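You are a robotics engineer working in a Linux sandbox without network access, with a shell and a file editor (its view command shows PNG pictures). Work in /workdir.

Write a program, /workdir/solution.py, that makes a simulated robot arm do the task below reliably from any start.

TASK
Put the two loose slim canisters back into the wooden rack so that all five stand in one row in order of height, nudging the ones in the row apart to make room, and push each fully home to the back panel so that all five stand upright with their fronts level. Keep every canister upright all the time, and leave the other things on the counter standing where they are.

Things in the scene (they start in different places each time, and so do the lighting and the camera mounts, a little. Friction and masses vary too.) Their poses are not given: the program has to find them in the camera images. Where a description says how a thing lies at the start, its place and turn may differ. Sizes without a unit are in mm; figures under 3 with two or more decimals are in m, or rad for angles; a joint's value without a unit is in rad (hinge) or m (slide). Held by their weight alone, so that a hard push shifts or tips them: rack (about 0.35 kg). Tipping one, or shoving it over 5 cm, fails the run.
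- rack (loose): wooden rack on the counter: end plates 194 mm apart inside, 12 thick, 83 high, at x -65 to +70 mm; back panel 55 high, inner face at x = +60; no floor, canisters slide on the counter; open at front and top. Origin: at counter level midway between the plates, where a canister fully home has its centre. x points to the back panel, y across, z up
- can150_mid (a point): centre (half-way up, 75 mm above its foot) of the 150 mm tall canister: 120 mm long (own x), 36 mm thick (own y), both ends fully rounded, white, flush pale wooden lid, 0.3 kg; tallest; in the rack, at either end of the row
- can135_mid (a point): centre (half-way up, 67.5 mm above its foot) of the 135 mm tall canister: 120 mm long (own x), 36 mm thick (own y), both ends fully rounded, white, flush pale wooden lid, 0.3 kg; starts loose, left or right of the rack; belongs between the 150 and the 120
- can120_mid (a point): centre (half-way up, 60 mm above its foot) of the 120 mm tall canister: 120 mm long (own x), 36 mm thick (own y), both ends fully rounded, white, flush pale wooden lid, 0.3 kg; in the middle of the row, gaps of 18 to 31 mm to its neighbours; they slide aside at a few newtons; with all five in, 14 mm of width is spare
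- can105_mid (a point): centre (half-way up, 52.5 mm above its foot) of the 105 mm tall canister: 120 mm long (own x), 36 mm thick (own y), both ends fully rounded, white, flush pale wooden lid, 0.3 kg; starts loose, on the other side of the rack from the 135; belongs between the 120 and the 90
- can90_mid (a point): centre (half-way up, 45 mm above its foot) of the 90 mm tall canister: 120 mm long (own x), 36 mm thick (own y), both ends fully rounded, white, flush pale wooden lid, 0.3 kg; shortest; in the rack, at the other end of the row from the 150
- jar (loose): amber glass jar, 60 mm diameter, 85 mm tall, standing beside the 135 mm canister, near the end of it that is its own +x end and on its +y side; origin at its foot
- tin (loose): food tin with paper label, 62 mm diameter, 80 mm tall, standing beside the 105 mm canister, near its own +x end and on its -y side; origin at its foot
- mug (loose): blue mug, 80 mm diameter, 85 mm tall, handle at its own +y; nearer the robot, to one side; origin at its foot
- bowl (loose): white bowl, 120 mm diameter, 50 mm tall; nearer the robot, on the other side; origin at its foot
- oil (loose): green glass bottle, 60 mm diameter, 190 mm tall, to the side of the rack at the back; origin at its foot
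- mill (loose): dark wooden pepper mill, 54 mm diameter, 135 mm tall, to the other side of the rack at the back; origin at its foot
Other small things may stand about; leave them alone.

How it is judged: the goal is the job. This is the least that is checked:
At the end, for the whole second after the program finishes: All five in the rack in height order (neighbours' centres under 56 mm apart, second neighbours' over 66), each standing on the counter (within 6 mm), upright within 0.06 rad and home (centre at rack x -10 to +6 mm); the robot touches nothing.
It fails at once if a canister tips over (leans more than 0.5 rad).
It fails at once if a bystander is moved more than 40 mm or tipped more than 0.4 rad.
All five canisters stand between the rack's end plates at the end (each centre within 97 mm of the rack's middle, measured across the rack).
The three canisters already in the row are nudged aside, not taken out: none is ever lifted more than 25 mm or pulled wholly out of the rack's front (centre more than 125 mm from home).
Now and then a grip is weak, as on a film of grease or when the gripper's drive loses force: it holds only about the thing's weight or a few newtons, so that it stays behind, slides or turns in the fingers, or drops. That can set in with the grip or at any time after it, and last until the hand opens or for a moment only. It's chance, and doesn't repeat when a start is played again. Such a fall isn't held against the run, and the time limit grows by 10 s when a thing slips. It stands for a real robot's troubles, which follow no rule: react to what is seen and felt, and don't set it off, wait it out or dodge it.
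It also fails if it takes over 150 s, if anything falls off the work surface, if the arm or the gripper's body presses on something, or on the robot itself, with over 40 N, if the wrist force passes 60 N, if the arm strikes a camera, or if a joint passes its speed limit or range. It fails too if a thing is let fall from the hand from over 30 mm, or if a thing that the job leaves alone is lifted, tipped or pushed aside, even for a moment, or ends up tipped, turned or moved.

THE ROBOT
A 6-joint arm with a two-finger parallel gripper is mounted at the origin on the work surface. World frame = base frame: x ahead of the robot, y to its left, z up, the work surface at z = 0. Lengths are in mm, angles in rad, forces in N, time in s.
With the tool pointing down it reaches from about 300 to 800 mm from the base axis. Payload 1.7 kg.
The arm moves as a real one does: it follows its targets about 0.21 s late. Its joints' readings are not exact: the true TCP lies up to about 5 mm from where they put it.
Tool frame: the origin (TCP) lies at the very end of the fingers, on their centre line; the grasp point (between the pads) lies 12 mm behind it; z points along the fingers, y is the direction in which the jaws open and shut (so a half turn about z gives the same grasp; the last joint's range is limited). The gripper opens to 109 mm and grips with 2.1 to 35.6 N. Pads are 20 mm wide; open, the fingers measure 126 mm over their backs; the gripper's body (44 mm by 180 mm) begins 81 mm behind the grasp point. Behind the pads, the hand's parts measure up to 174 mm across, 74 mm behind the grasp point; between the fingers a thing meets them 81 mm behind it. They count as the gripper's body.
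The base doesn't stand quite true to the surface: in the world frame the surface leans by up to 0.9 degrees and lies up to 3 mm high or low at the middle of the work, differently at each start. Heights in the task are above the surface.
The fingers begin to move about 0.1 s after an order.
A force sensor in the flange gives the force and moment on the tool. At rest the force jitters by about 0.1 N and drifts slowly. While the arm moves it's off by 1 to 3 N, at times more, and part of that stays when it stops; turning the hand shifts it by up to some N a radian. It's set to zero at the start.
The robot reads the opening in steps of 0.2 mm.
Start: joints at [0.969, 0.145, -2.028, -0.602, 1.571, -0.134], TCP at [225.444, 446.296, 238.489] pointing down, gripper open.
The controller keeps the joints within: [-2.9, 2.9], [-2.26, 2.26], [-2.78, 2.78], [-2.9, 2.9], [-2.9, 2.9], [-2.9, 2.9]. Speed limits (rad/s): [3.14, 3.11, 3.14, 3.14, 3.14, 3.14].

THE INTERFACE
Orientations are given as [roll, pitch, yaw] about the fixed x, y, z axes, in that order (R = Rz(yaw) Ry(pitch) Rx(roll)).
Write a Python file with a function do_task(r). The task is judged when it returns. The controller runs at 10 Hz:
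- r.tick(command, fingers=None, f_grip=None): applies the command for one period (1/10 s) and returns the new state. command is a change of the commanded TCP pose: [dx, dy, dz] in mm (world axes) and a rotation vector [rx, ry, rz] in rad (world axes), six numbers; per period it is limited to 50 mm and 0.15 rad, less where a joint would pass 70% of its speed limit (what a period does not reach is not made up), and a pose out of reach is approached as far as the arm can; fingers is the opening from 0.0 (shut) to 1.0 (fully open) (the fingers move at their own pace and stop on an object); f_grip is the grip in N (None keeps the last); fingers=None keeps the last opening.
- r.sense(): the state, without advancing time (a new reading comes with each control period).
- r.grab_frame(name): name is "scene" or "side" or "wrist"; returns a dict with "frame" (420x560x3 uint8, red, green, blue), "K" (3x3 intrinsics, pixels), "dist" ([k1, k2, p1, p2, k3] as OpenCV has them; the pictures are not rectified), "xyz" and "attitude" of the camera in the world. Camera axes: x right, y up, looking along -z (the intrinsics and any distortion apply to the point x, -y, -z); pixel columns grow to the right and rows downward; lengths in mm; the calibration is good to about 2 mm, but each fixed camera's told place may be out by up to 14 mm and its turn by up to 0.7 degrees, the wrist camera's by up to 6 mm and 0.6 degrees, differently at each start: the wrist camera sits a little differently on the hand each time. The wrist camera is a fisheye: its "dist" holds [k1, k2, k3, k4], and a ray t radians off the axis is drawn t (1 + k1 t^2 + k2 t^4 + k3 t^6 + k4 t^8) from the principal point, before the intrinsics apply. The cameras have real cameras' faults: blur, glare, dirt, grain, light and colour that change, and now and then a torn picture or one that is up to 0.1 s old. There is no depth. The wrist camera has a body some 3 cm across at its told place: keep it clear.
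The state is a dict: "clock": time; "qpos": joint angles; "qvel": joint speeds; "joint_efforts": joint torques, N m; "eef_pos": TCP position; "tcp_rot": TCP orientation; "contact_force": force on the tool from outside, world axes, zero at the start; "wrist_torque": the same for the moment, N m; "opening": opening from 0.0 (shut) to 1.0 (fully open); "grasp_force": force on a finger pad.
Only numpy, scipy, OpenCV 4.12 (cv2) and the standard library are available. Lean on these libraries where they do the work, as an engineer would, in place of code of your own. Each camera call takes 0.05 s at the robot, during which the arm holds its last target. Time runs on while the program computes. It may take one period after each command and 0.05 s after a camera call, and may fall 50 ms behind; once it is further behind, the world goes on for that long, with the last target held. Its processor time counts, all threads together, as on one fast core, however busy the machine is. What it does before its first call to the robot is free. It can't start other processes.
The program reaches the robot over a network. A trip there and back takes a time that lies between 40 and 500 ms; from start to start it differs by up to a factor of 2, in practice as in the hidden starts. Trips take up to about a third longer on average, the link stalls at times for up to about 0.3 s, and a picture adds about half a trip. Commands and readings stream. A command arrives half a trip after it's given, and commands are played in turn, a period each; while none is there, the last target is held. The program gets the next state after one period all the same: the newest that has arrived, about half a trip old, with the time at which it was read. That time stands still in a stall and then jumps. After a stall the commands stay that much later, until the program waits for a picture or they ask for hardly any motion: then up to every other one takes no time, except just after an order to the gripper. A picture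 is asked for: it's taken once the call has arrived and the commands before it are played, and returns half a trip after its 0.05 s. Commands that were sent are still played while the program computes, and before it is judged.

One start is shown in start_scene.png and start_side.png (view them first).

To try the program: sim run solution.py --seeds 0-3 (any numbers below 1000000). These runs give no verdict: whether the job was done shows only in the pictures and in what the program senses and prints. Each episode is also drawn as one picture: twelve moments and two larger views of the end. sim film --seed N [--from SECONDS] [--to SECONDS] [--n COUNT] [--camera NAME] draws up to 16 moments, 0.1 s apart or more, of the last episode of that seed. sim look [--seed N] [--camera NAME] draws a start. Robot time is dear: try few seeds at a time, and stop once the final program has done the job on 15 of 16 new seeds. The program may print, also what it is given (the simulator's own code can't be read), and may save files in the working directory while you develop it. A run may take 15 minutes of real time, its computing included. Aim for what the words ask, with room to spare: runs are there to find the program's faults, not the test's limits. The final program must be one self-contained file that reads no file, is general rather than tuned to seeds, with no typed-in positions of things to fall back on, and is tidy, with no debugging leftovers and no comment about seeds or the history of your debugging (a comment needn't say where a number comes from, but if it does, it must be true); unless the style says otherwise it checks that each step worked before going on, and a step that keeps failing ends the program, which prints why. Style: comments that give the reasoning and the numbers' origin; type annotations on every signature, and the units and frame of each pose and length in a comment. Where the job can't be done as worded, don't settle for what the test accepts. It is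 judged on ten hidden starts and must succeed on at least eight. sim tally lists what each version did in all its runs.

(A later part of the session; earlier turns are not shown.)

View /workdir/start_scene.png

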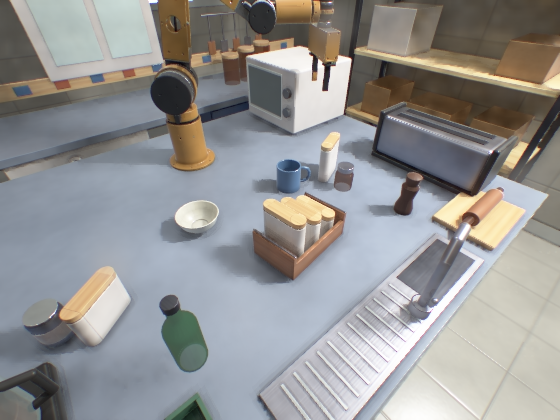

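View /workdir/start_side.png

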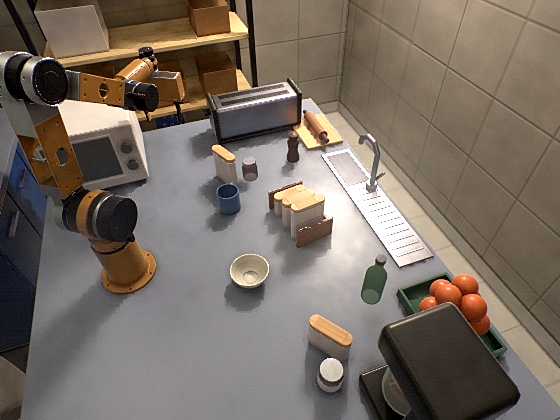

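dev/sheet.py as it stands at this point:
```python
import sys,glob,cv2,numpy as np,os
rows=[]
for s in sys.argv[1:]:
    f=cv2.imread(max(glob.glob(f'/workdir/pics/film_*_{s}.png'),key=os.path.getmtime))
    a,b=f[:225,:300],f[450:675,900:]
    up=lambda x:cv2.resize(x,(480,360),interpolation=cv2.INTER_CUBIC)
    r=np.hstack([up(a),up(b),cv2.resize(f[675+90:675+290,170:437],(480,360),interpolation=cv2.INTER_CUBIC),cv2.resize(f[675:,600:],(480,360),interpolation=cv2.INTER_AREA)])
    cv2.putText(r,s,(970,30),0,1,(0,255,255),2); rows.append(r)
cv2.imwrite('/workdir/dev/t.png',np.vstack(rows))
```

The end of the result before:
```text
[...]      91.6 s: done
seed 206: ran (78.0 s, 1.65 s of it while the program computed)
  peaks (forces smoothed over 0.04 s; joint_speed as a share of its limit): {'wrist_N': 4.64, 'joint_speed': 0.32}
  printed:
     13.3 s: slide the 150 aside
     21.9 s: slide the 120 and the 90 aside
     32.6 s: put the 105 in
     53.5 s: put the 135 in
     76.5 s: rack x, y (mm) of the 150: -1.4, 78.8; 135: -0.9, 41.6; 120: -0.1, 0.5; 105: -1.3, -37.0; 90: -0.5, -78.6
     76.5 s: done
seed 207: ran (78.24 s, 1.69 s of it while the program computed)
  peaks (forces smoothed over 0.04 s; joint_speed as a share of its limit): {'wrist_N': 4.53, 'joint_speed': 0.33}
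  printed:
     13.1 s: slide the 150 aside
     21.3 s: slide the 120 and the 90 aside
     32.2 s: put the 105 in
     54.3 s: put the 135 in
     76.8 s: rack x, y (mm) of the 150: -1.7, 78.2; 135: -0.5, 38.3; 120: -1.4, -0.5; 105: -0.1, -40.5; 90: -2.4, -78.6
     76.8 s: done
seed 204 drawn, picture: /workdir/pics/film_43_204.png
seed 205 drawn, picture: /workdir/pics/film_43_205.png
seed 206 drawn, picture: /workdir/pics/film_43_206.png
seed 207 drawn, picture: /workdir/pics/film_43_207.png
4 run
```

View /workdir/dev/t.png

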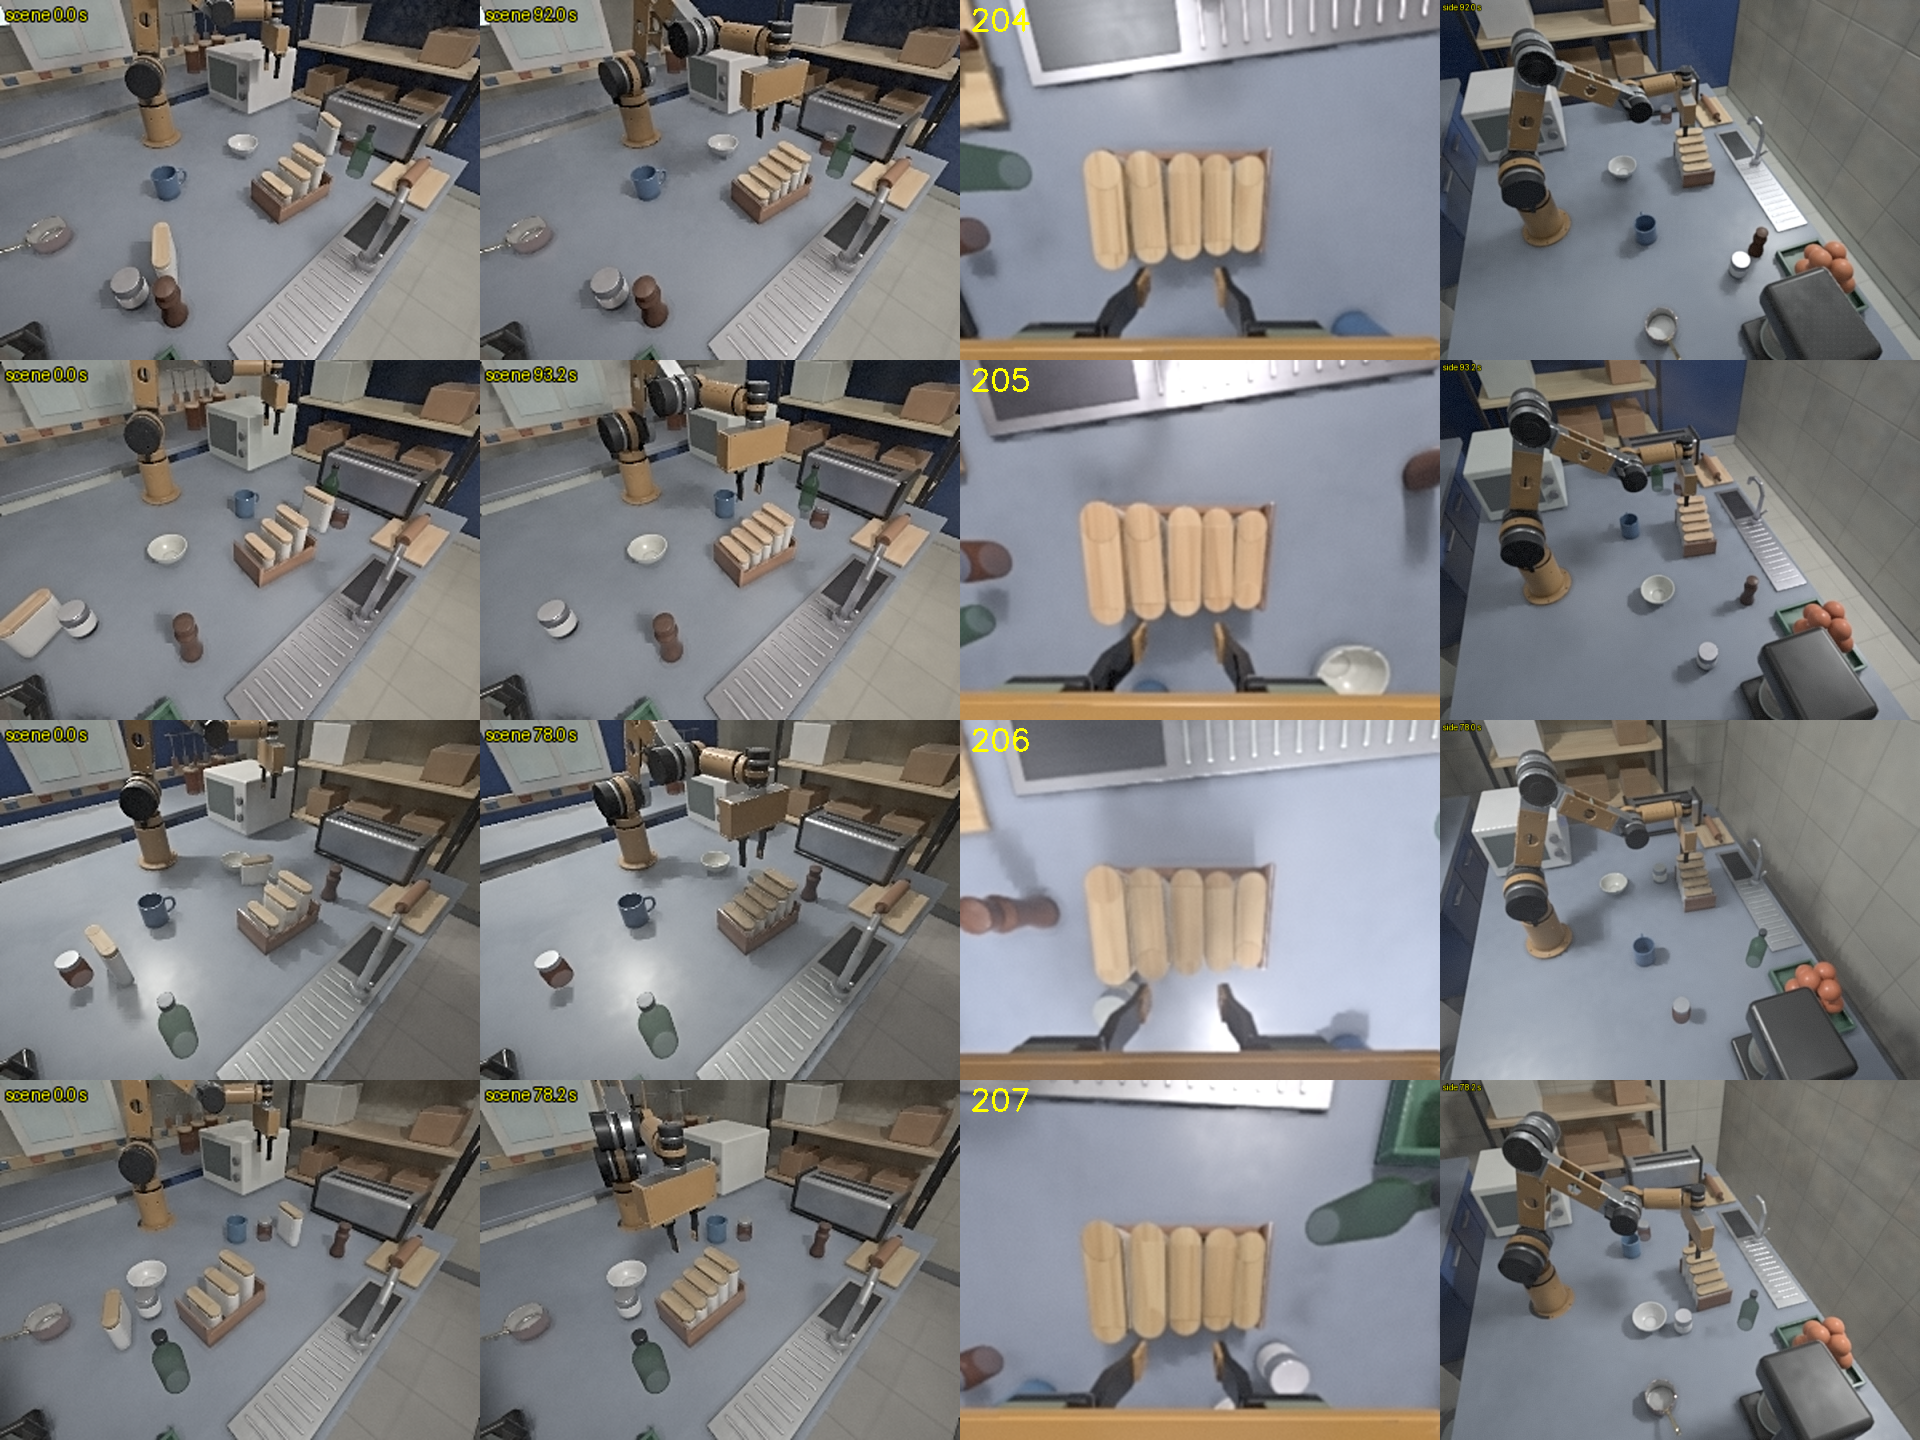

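```bash
cd /workdir && sim run solution.py --seeds 208-211 2>&1 | tee dev/final3.txt; python dev/sheet.py 208 209 210 211
```

View /workdir/dev/t.png

```text
seed 208: ran (82.49 s, 1.97 s of it while the program computed)
  peaks (forces smoothed over 0.04 s; joint_speed as a share of its limit): {'wrist_N': 4.68, 'joint_speed': 0.33}
  printed:
     13.5 s: slide the 150 aside
     21.7 s: slide the 120 and the 90 aside
     32.3 s: put the 135 in
     56.6 s: put the 105 in
     81.0 s: rack x, y (mm) of the 150: -1.7, -79.2; 135: -0.8, -39.3; 120: -1.0, 0.3; 105: -1.2, 39.1; 90: -0.8, 78.6
     81.0 s: done
seed 209: ran (86.82 s, 2.02 s of it while the program computed)
  peaks (forces smoothed over 0.04 s; joint_speed as a share of its limit): {'wrist_N': 4.22, 'joint_speed': 0.5}
  printed:
     13.0 s: slide the 150 aside
     21.5 s: slide the 120 and the 90 aside
     32.2 s: put the 105 in
     55.7 s: put the 135 in
     79.2 s: push the 90 home
     85.2 s: rack x, y (mm) of the 150: -1.8, -79.2; 135: -0.1, -40.1; 120: -1.0, -0.3; 105: 0.2, 41.0; 90: -0.6, 78.5
     85.2 s: done
seed 210: ran (96.23 s, 2.72 s of it while the program computed)
  peaks (forces smoothed over 0.04 s; joint_speed as a share of its limit): {'wrist_N': 5.61, 'joint_speed': 0.53}
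  printed:
     15.3 s: slide the 150 aside
     24.5 s: slide the 120 and the 90 aside
     35.8 s: put the 105 in
     61.9 s: put the 135 in
     88.2 s: push the 90 home
     94.6 s: rack x, y (mm) of the 150: -1.6, -78.1; 135: -0.3, -40.9; 120: -1.5, -0.4; 105: -0.3, 37.0; 90: -1.0, 78.3
     94.6 s: done
seed 211: ran (82.73 s, 1.75 s of it while the program computed)
  peaks (forces smoothed over 0.04 s; joint_speed as a share of its limit): {'wrist_N': 5.77, 'joint_speed': 0.35}
  printed:
     14.4 s: slide the 150 aside
     23.2 s: slide the 120 and the 90 aside
     34.8 s: put the 105 in
     56.2 s: put the 135 in
     81.1 s: rack x, y (mm) of the 150: -1.4, 77.7; 135: -0.5, 38.3; 120: -0.9, -0.5; 105: -0.8, -38.9; 90: -1.7, -78.6
     81.1 s: done
seed 208 drawn, picture: /workdir/pics/film_47_208.png
seed 209 drawn, picture: /workdir/pics/film_47_209.png
seed 210 drawn, picture: /workdir/pics/film_47_210.png
seed 211 drawn, picture: /workdir/pics/film_47_211.png
4 run
```

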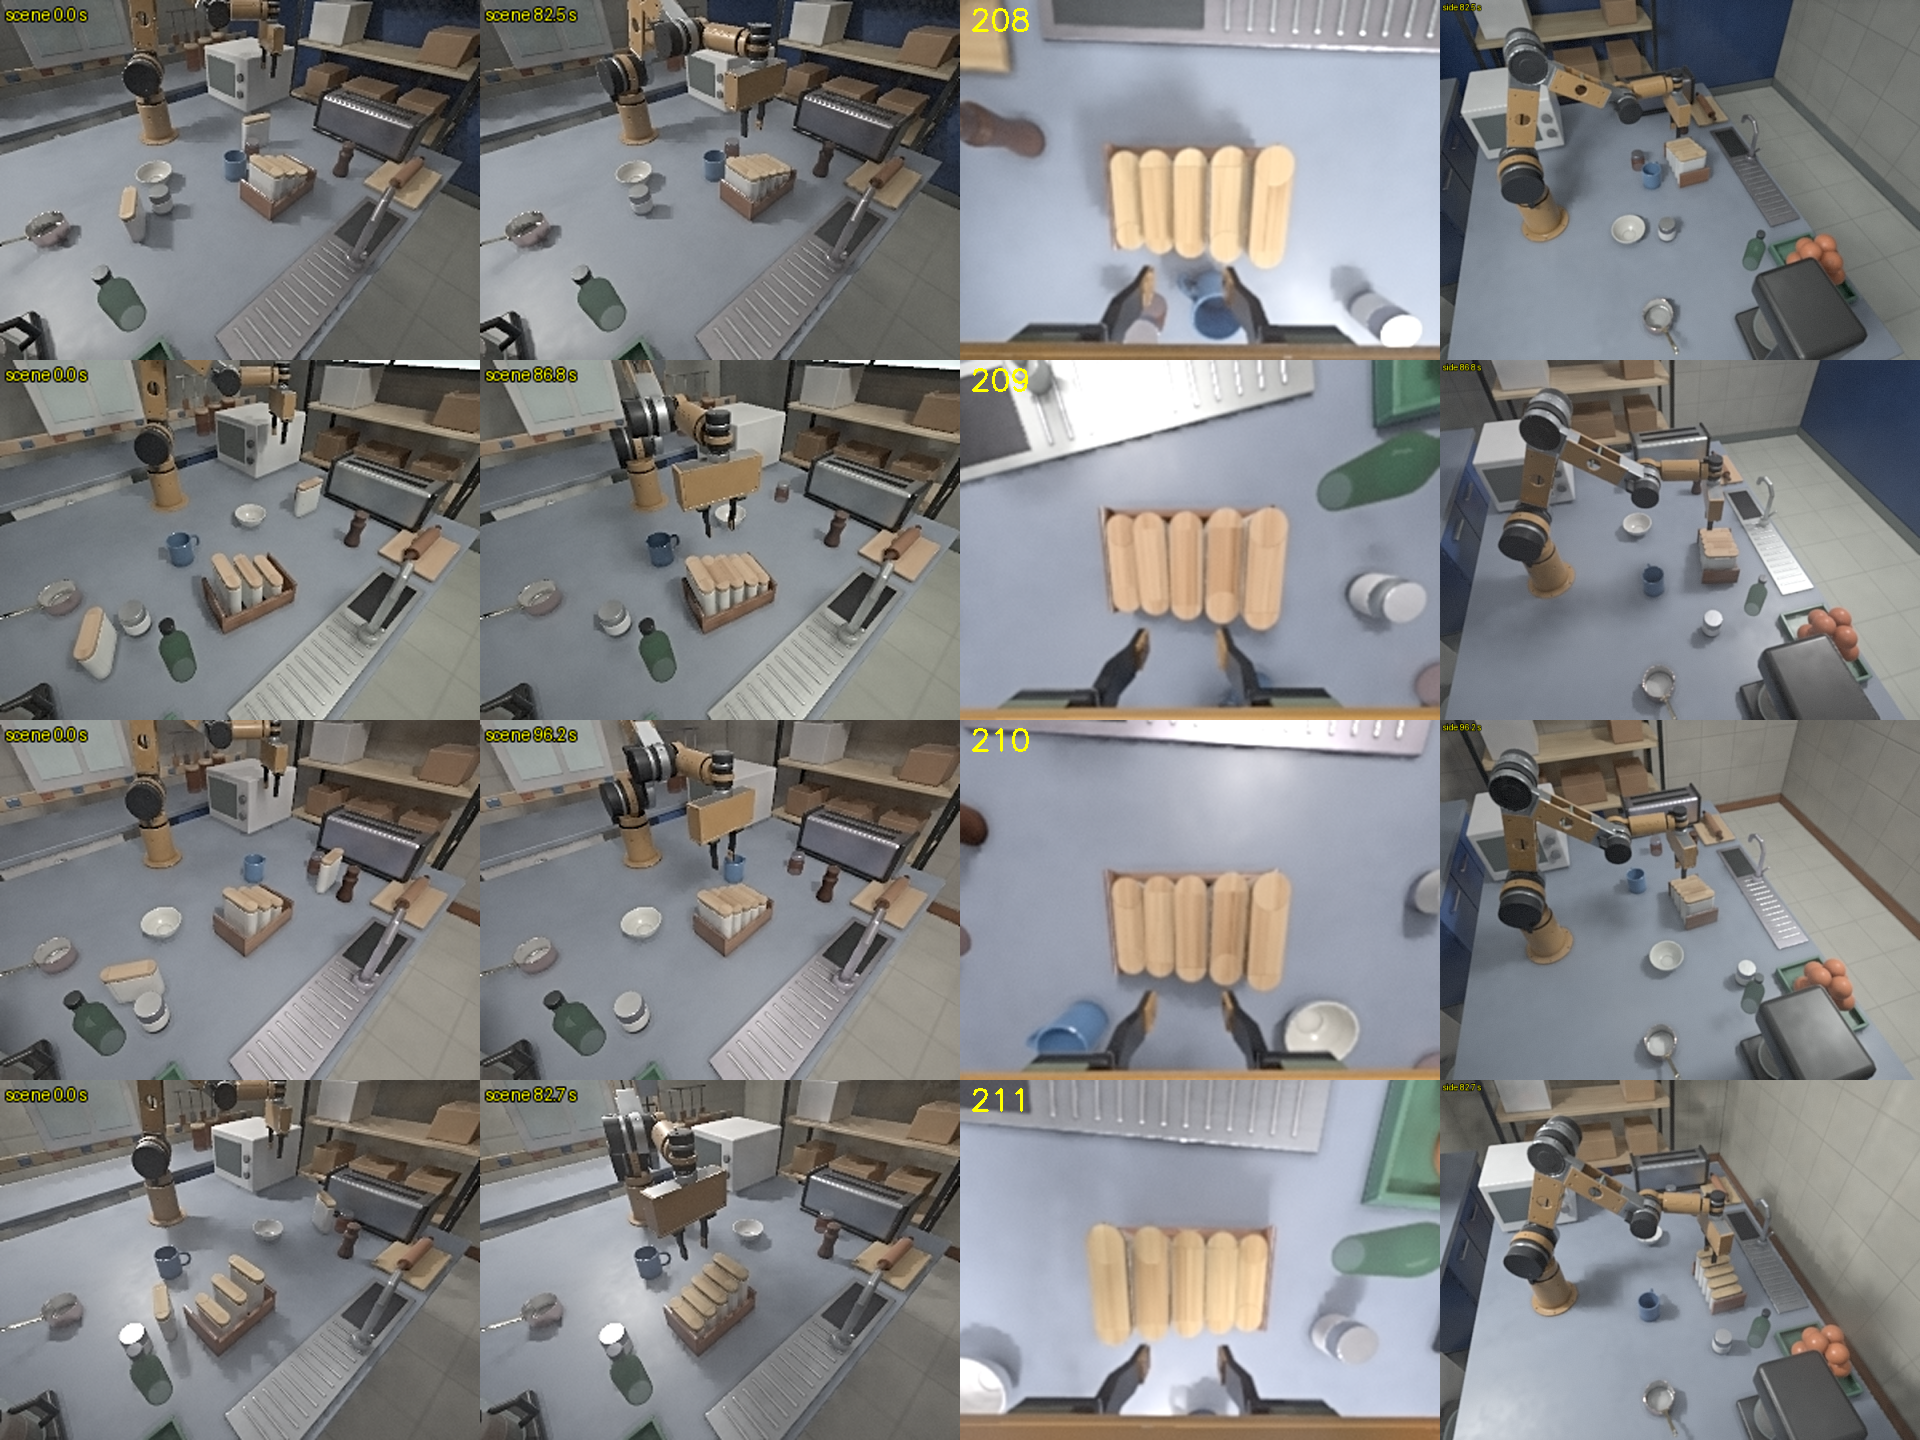

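```bash
cd /workdir && sim run solution.py --seeds 212-215 2>&1 | tee dev/final4.txt; python dev/sheet.py 212 213 214 215; sim film --seed 208 --from 0 --to 82 --n 12 --camera side
```

View /workdir/dev/t.png

```text
seed 212: ran (92.76 s, 2.07 s of it while the program computed)
  peaks (forces smoothed over 0.04 s; joint_speed as a share of its limit): {'wrist_N': 6.19, 'joint_speed': 0.5}
  printed:
     15.3 s: slide the 150 aside
     25.0 s: slide the 120 and the 90 aside
     36.7 s: put the 135 in
     60.9 s: put the 105 in
     84.9 s: push the 90 home
     91.2 s: rack x, y (mm) of the 150: -2.2, -80.1; 135: -0.4, -41.5; 120: -0.4, -1.0; 105: -0.8, 37.0; 90: -1.1, 78.4
     91.2 s: done
seed 213: ran (86.97 s, 2.98 s of it while the program computed)
  peaks (forces smoothed over 0.04 s; joint_speed as a share of its limit): {'wrist_N': 4.12, 'joint_speed': 0.29}
  printed:
     14.9 s: slide the 150 aside
     23.7 s: slide the 120 and the 90 aside
     34.8 s: put the 105 in
     56.4 s: put the 135 in
     79.0 s: push the 90 home
     85.2 s: rack x, y (mm) of the 150: -1.3, 77.7; 135: -0.2, 41.0; 120: -0.5, -0.1; 105: 1.3, -42.0; 90: 0.6, -77.8
     85.2 s: done
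seed 214: ran (23.78 s, 1.85 s of it while the program computed)
  peaks (forces smoothed over 0.04 s; joint_speed as a share of its limit): {'wrist_N': 0.69, 'joint_speed': 0.2}
  printed:
     10.9 s: survey: the rack and the five canisters were not all found
     21.2 s: survey: the rack and the five canisters were not all found
    Giving up: the survey failed twice
seed 215: ran (89.63 s, 1.96 s of it while the program computed)
  peaks (forces smoothed over 0.04 s; joint_speed as a share of its limit): {'wrist_N': 6.07, 'joint_speed': 0.44}
  printed:
     13.3 s: slide the 150 aside
     22.0 s: slide the 120 and the 90 aside
     32.9 s: put the 105 in
     57.8 s: put the 135 in
     88.1 s: rack x, y (mm) of the 150: -1.9, -79.2; 135: -0.5, -41.7; 120: -0.4, -1.6; 105: -0.7, 36.4; 90: -2.5, 77.9
     88.1 s: done
seed 212 drawn, picture: /workdir/pics/film_51_212.png
seed 213 drawn, picture: /workdir/pics/film_51_213.png
seed 214 drawn, picture: /workdir/pics/film_51_214.png
seed 215 drawn, picture: /workdir/pics/film_51_215.png
4 run
picture: /workdir/pics/part_3_208.png
```

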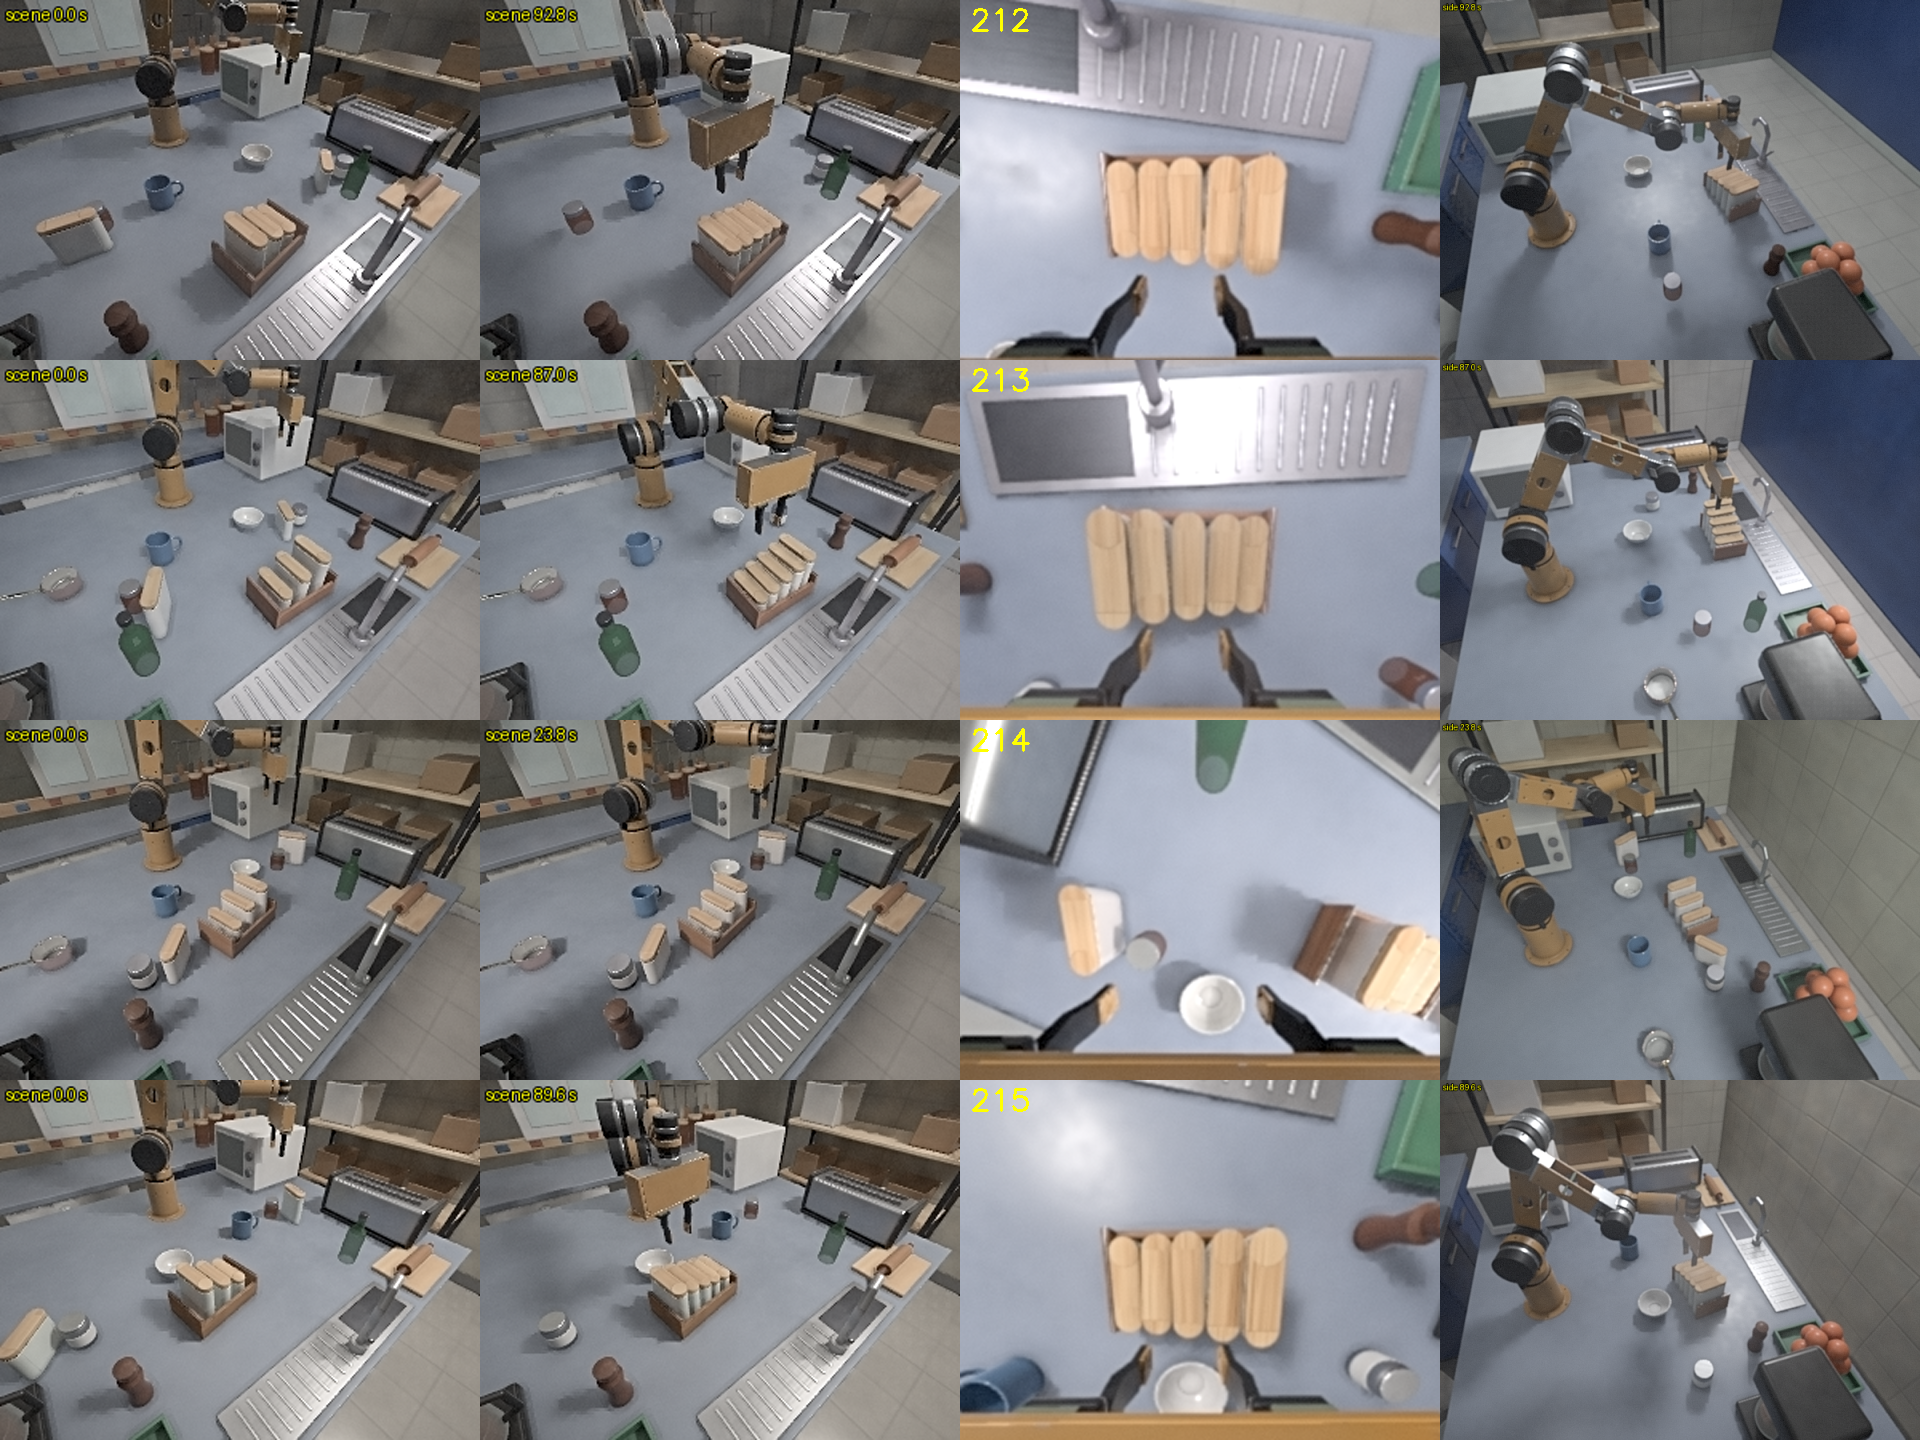

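```bash
cd /workdir && cat > dev/ba.py <<'E'
import subprocess,re,cv2,numpy as np
txt=''.join(open(f'dev/final{i}.txt').read() for i in (1,2,3,4))
tiles=[]
for s,T in re.findall(r'seed (\d+): ran \(([\d.]+) s',txt):
    if s=='214': continue
    o=subprocess.run(f'sim film --seed {s} --from 0 --to {float(T)-0.1:.1f} --n 2 --camera scene',shell=True,capture_output=True,text=True).stdout
    f=cv2.imread(o.split()[-1]); 
    if not tiles: print(f.shape)
    cv2.imwrite(f'dev/ba_{s}.png',f)
    tiles.append(s)
print(tiles)
E
python dev/ba.py
```

View /workdir/pics/part_3_208.png

```text
(450, 1200, 3)
['200', '201', '202', '203', '204', '205', '206', '207', '208', '209', '210', '211', '212', '213', '215']
```

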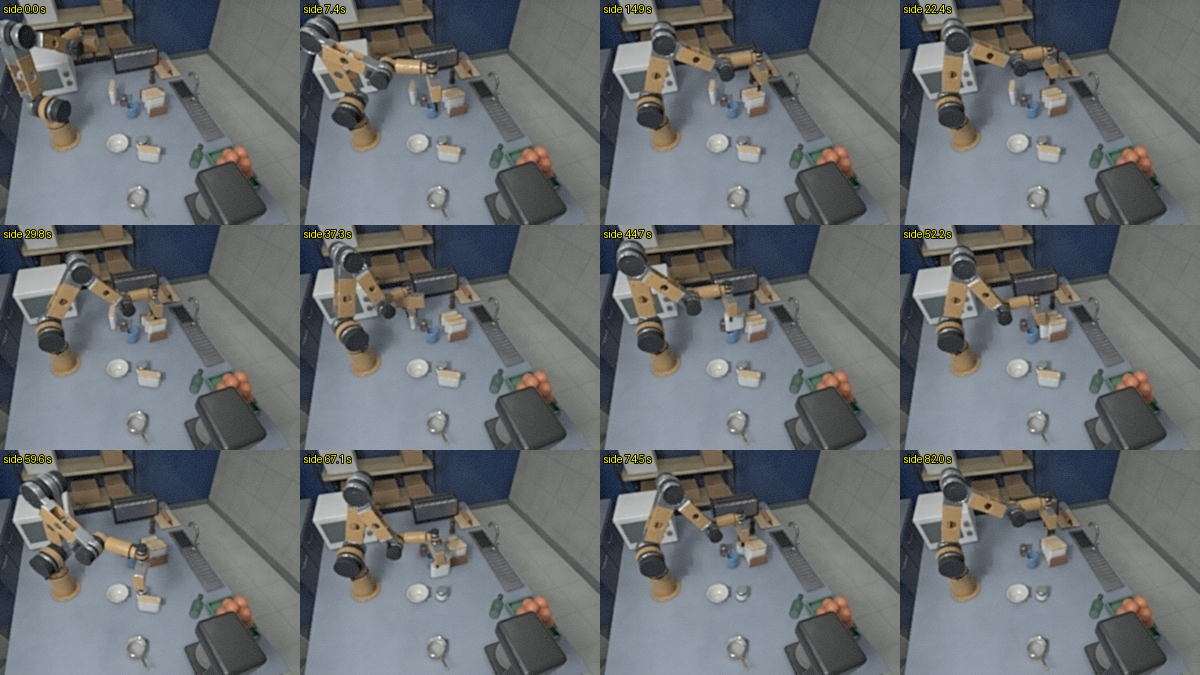

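```bash
cd /workdir && cat > dev/ba2.py <<'E'
import cv2,numpy as np
S=[200,201,202,203,204,205,206,207,208,209,210,211,212,213,215]
T=[]
for s in S:
    f=cv2.imread(f'dev/ba_{s}.png'); g=cv2.cvtColor(f,cv2.COLOR_BGR2GRAY).astype(np.float32)
    a,b=g[:,:600],g[:,600:]; a=a*125/np.median(a); b=b*125/np.median(b)
    im=np.clip(np.dstack([b,b,a]),0,255).astype(np.uint8)[130:440,20:520]
    im=cv2.resize(im,None,fx=1.3,fy=1.3,interpolation=cv2.INTER_CUBIC); cv2.putText(im,str(s),(5,25),0,.8,(0,255,255),2); T.append(im)
cv2.imwrite('dev/t1.png',np.vstack([np.hstack(T[i:i+3]) for i in (0,3,6)]))
cv2.imwrite('dev/t2.png',np.vstack([np.hstack(T[i:i+3]) for i in (9,12)]))
E
python dev/ba2.py; sim film --seed 214 --from 0 --to 10.5 --n 12 --camera wrist; sim tally
```

View /workdir/dev/t1.png

View /workdir/dev/t2.png

```text
picture: /workdir/pics/part_19_214.png
version 1, dev/probe0.py: 4 runs, on seeds 0-3; peak wrist force 0 N, highest fall 0 mm, largest shift of a thing to be left alone 0 mm
version 2, dev/probe1.py: 2 runs, on seeds 4-5; peak wrist force 1 N, highest fall 0 mm, largest shift of a thing to be left alone 0 mm
version 3, dev/probe2.py: 8 runs, on seeds 11-12,16,21,26,30-31,33; peak wrist force 1 N, highest fall 0 mm, largest shift of a thing to be left alone 0 mm
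version 4, dev/instrumented.py: 1 runs, on seeds 31; peak wrist force 8 N, highest fall 0 mm, largest shift of a thing to be left alone 0 mm
version 5, dev/instrumented.py: 1 runs, on seeds 31; peak wrist force 8 N, highest fall 0 mm, largest shift of a thing to be left alone 0 mm
version 6, dev/instrumented.py: 4 runs, on seeds 3,11,16,21; peak wrist force 12 N, highest fall 35 mm, largest shift of a thing to be left alone 50 mm
version 7, dev/instrumented.py: 4 runs, on seeds 3,11,16,21; peak wrist force 6 N, highest fall 0 mm, largest shift of a thing to be left alone 0 mm
version 8, dev/instrumented.py: 1 runs, on seeds 33; peak wrist force 6 N, highest fall 0 mm, largest shift of a thing to be left alone 0 mm
version 9, dev/instrumented.py: 1 runs, on seeds 26; peak wrist force 5 N, highest fall 0 mm, largest shift of a thing to be left alone 0 mm
version 10, dev/instrumented.py: 8 runs, on seeds 100-107; peak wrist force 46 N, highest fall 0 mm, largest shift of a thing to be left alone 0 mm
version 11, dev/instrumented.py: 1 runs, on seeds 107; peak wrist force 6 N, highest fall 0 mm, largest shift of a thing to be left alone 0 mm
version 12, solution.py as it stands: 16 runs, on seeds 200-215; peak wrist force 8 N, highest fall 0 mm, largest shift of a thing to be left alone 0 mm
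```

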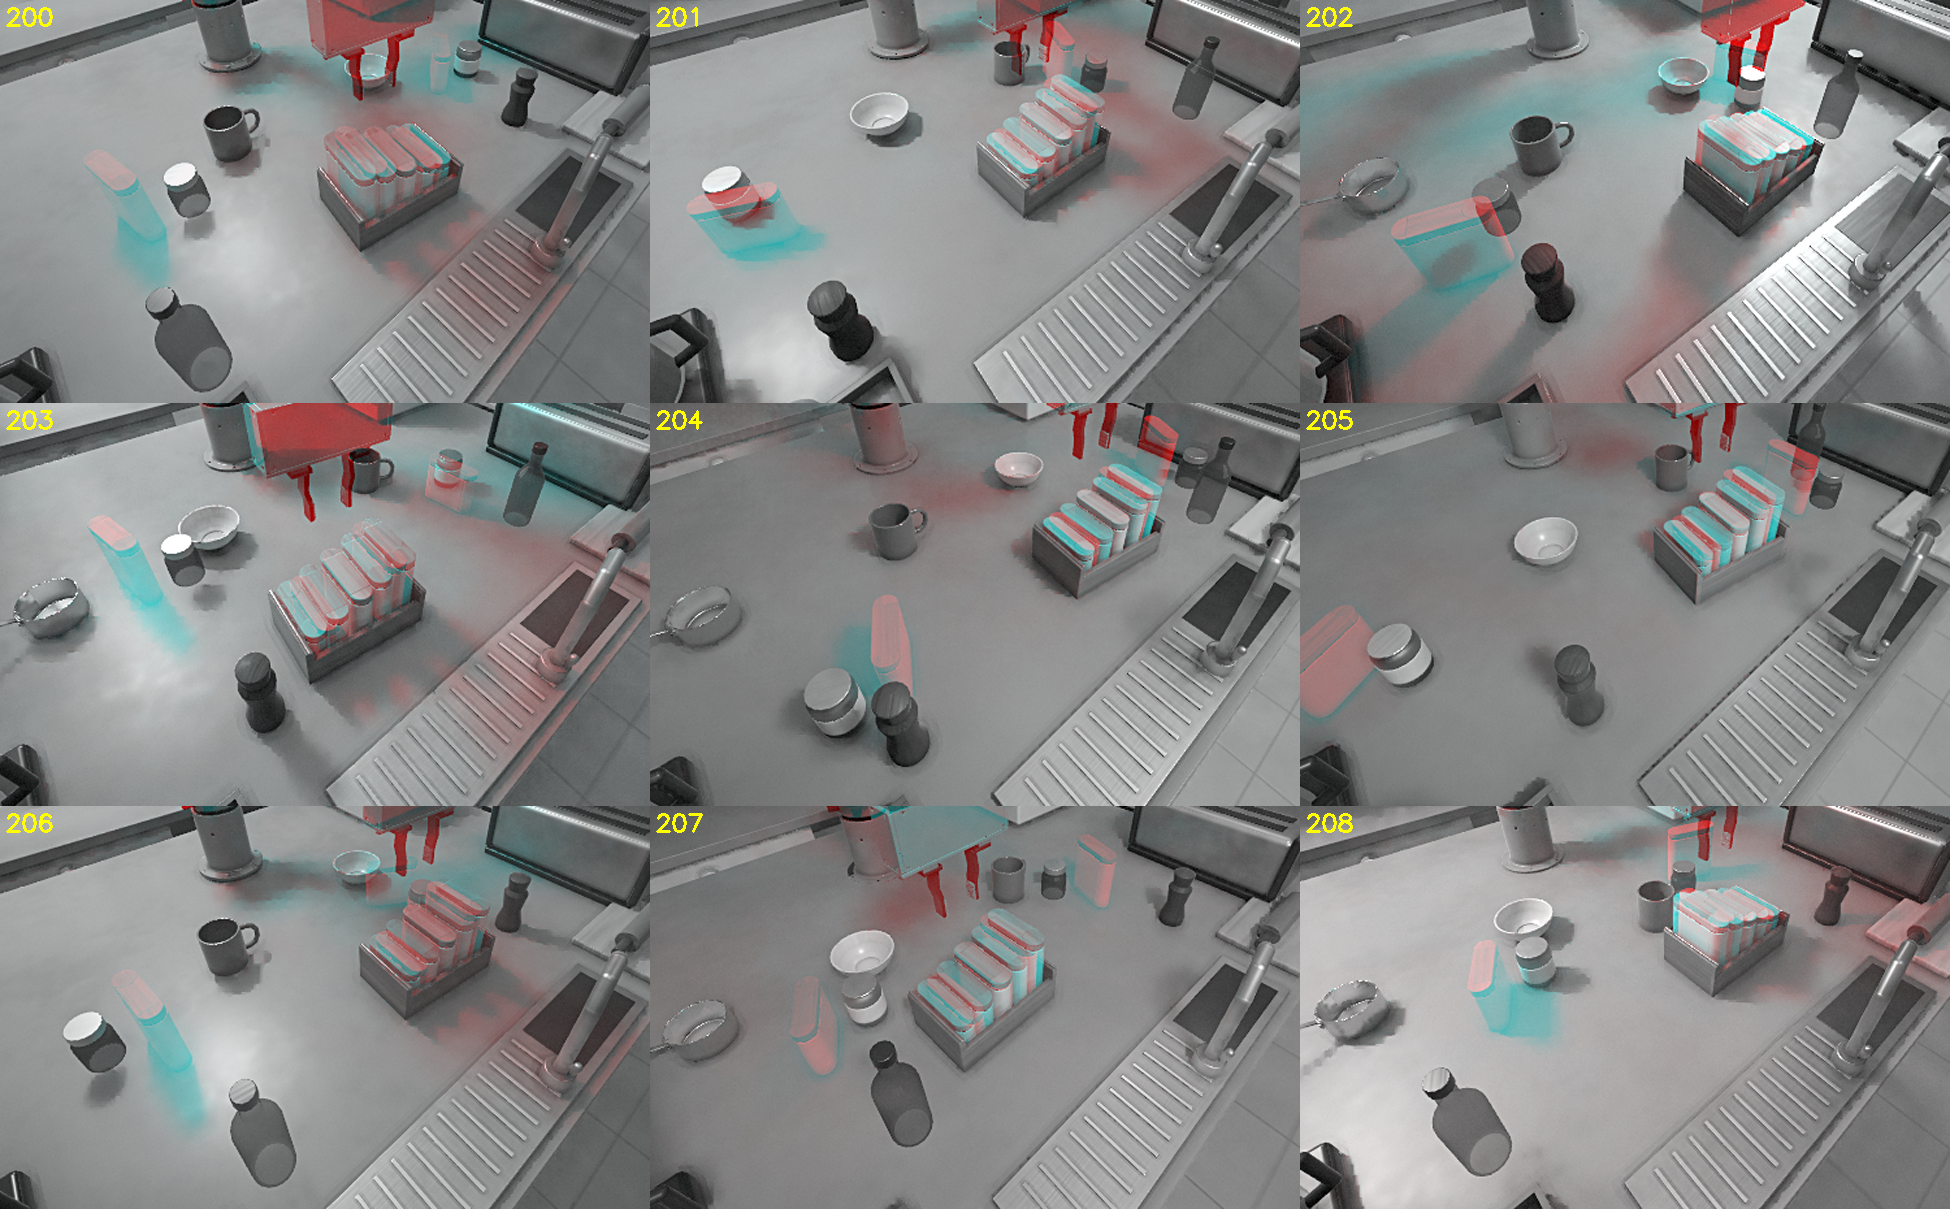

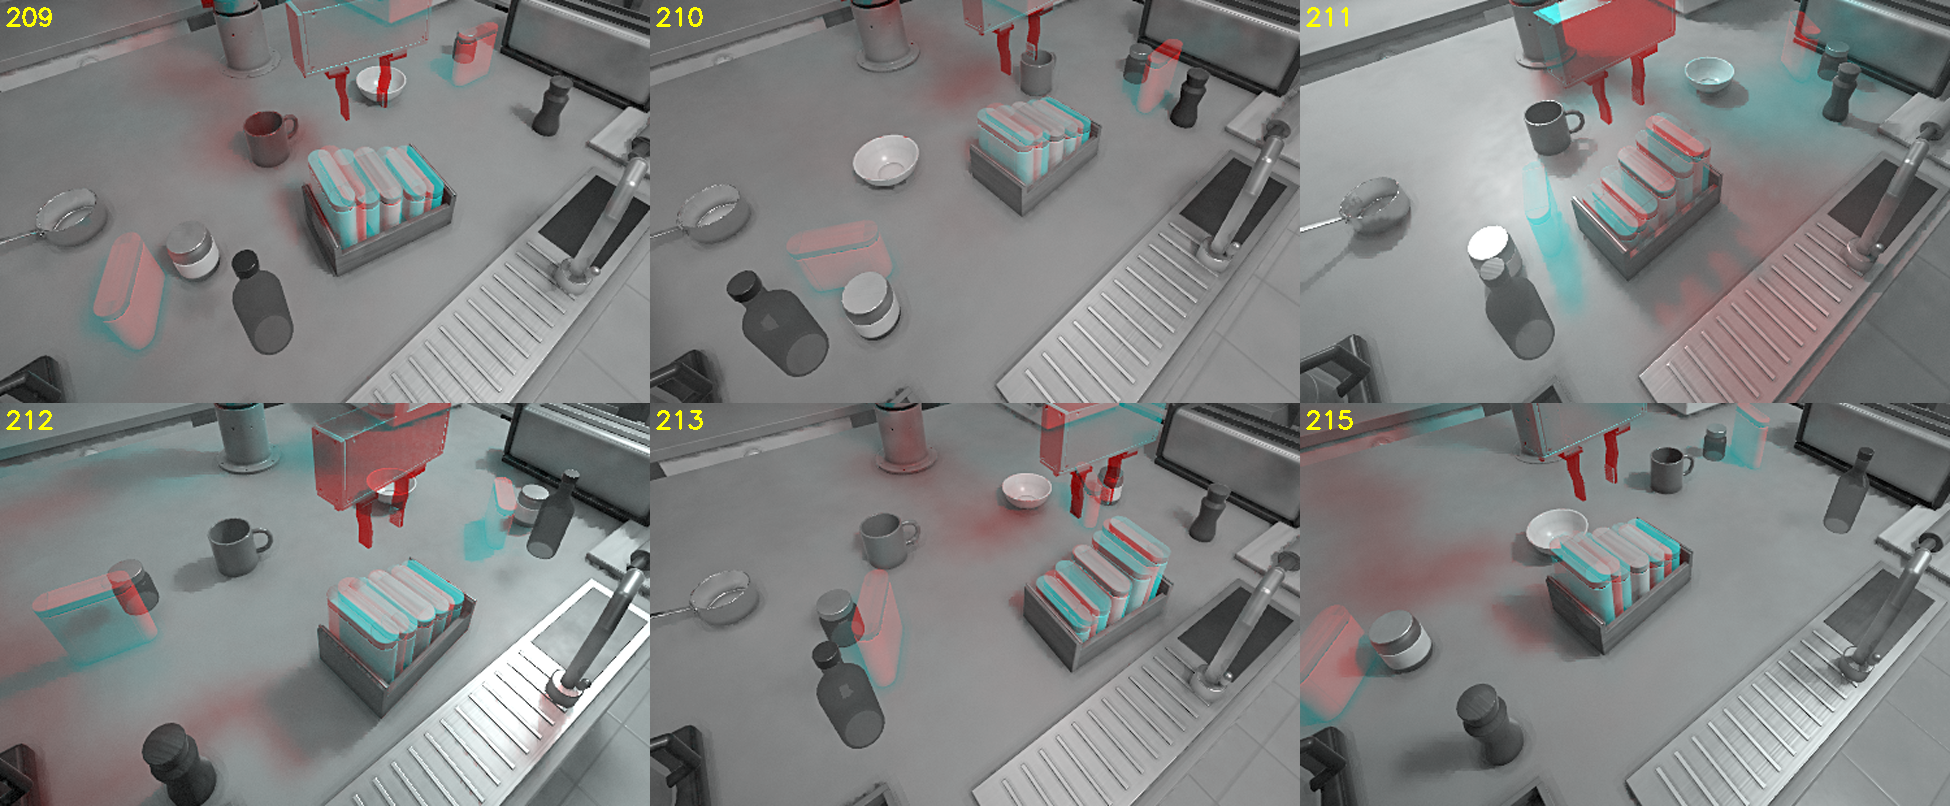

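View /workdir/pics/part_19_214.png

```bash
cd /workdir && md5sum solution.py; cat dev/final[1-4].txt | grep "rack x" | grep -oP ': \K-?[\d.]+(?=, )' | sort -n | sed -n '1p;$p'; cat dev/final[1-4].txt | grep -oP 'ran \(\K[\d.]+' | sort -n | tr '\n' ' '; grep -n "^import\|^from\|open(" solution.py
```

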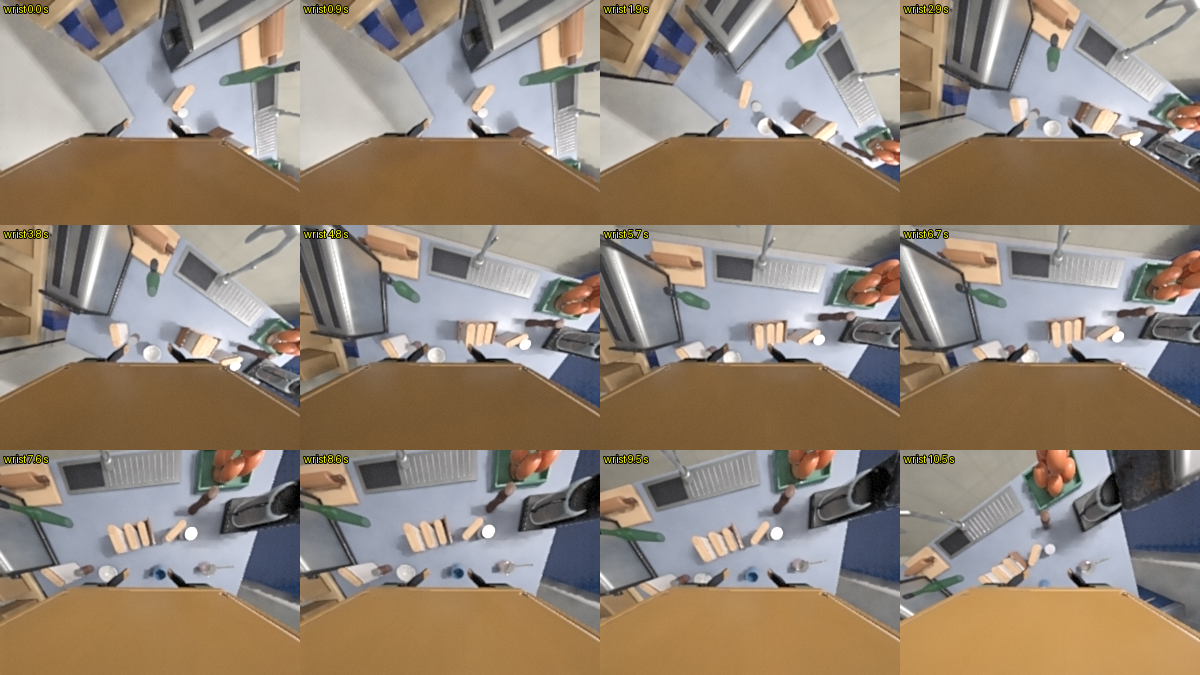

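```text
a5114bf3344dd811281dd07f839cec92  solution.py
-2.5
1.3
23.78 78.0 78.24 78.69 80.38 82.49 82.73 86.82 86.97 89.63 90.3 90.43 92.02 92.76 93.22 96.23 20:from __future__ import annotations
22:from collections import Counter, deque
23:from dataclasses import dataclass, field
24:from functools import partial
25:from itertools import product
26:from typing import Any, Callable, Iterable, Sequence
28:import cv2
29:import numpy as np
30:from scipy.interpolate import CubicSpline
31:from scipy.optimize import approx_fprime, differential_evolution
32:from scipy.spatial.transform import Rotation
```

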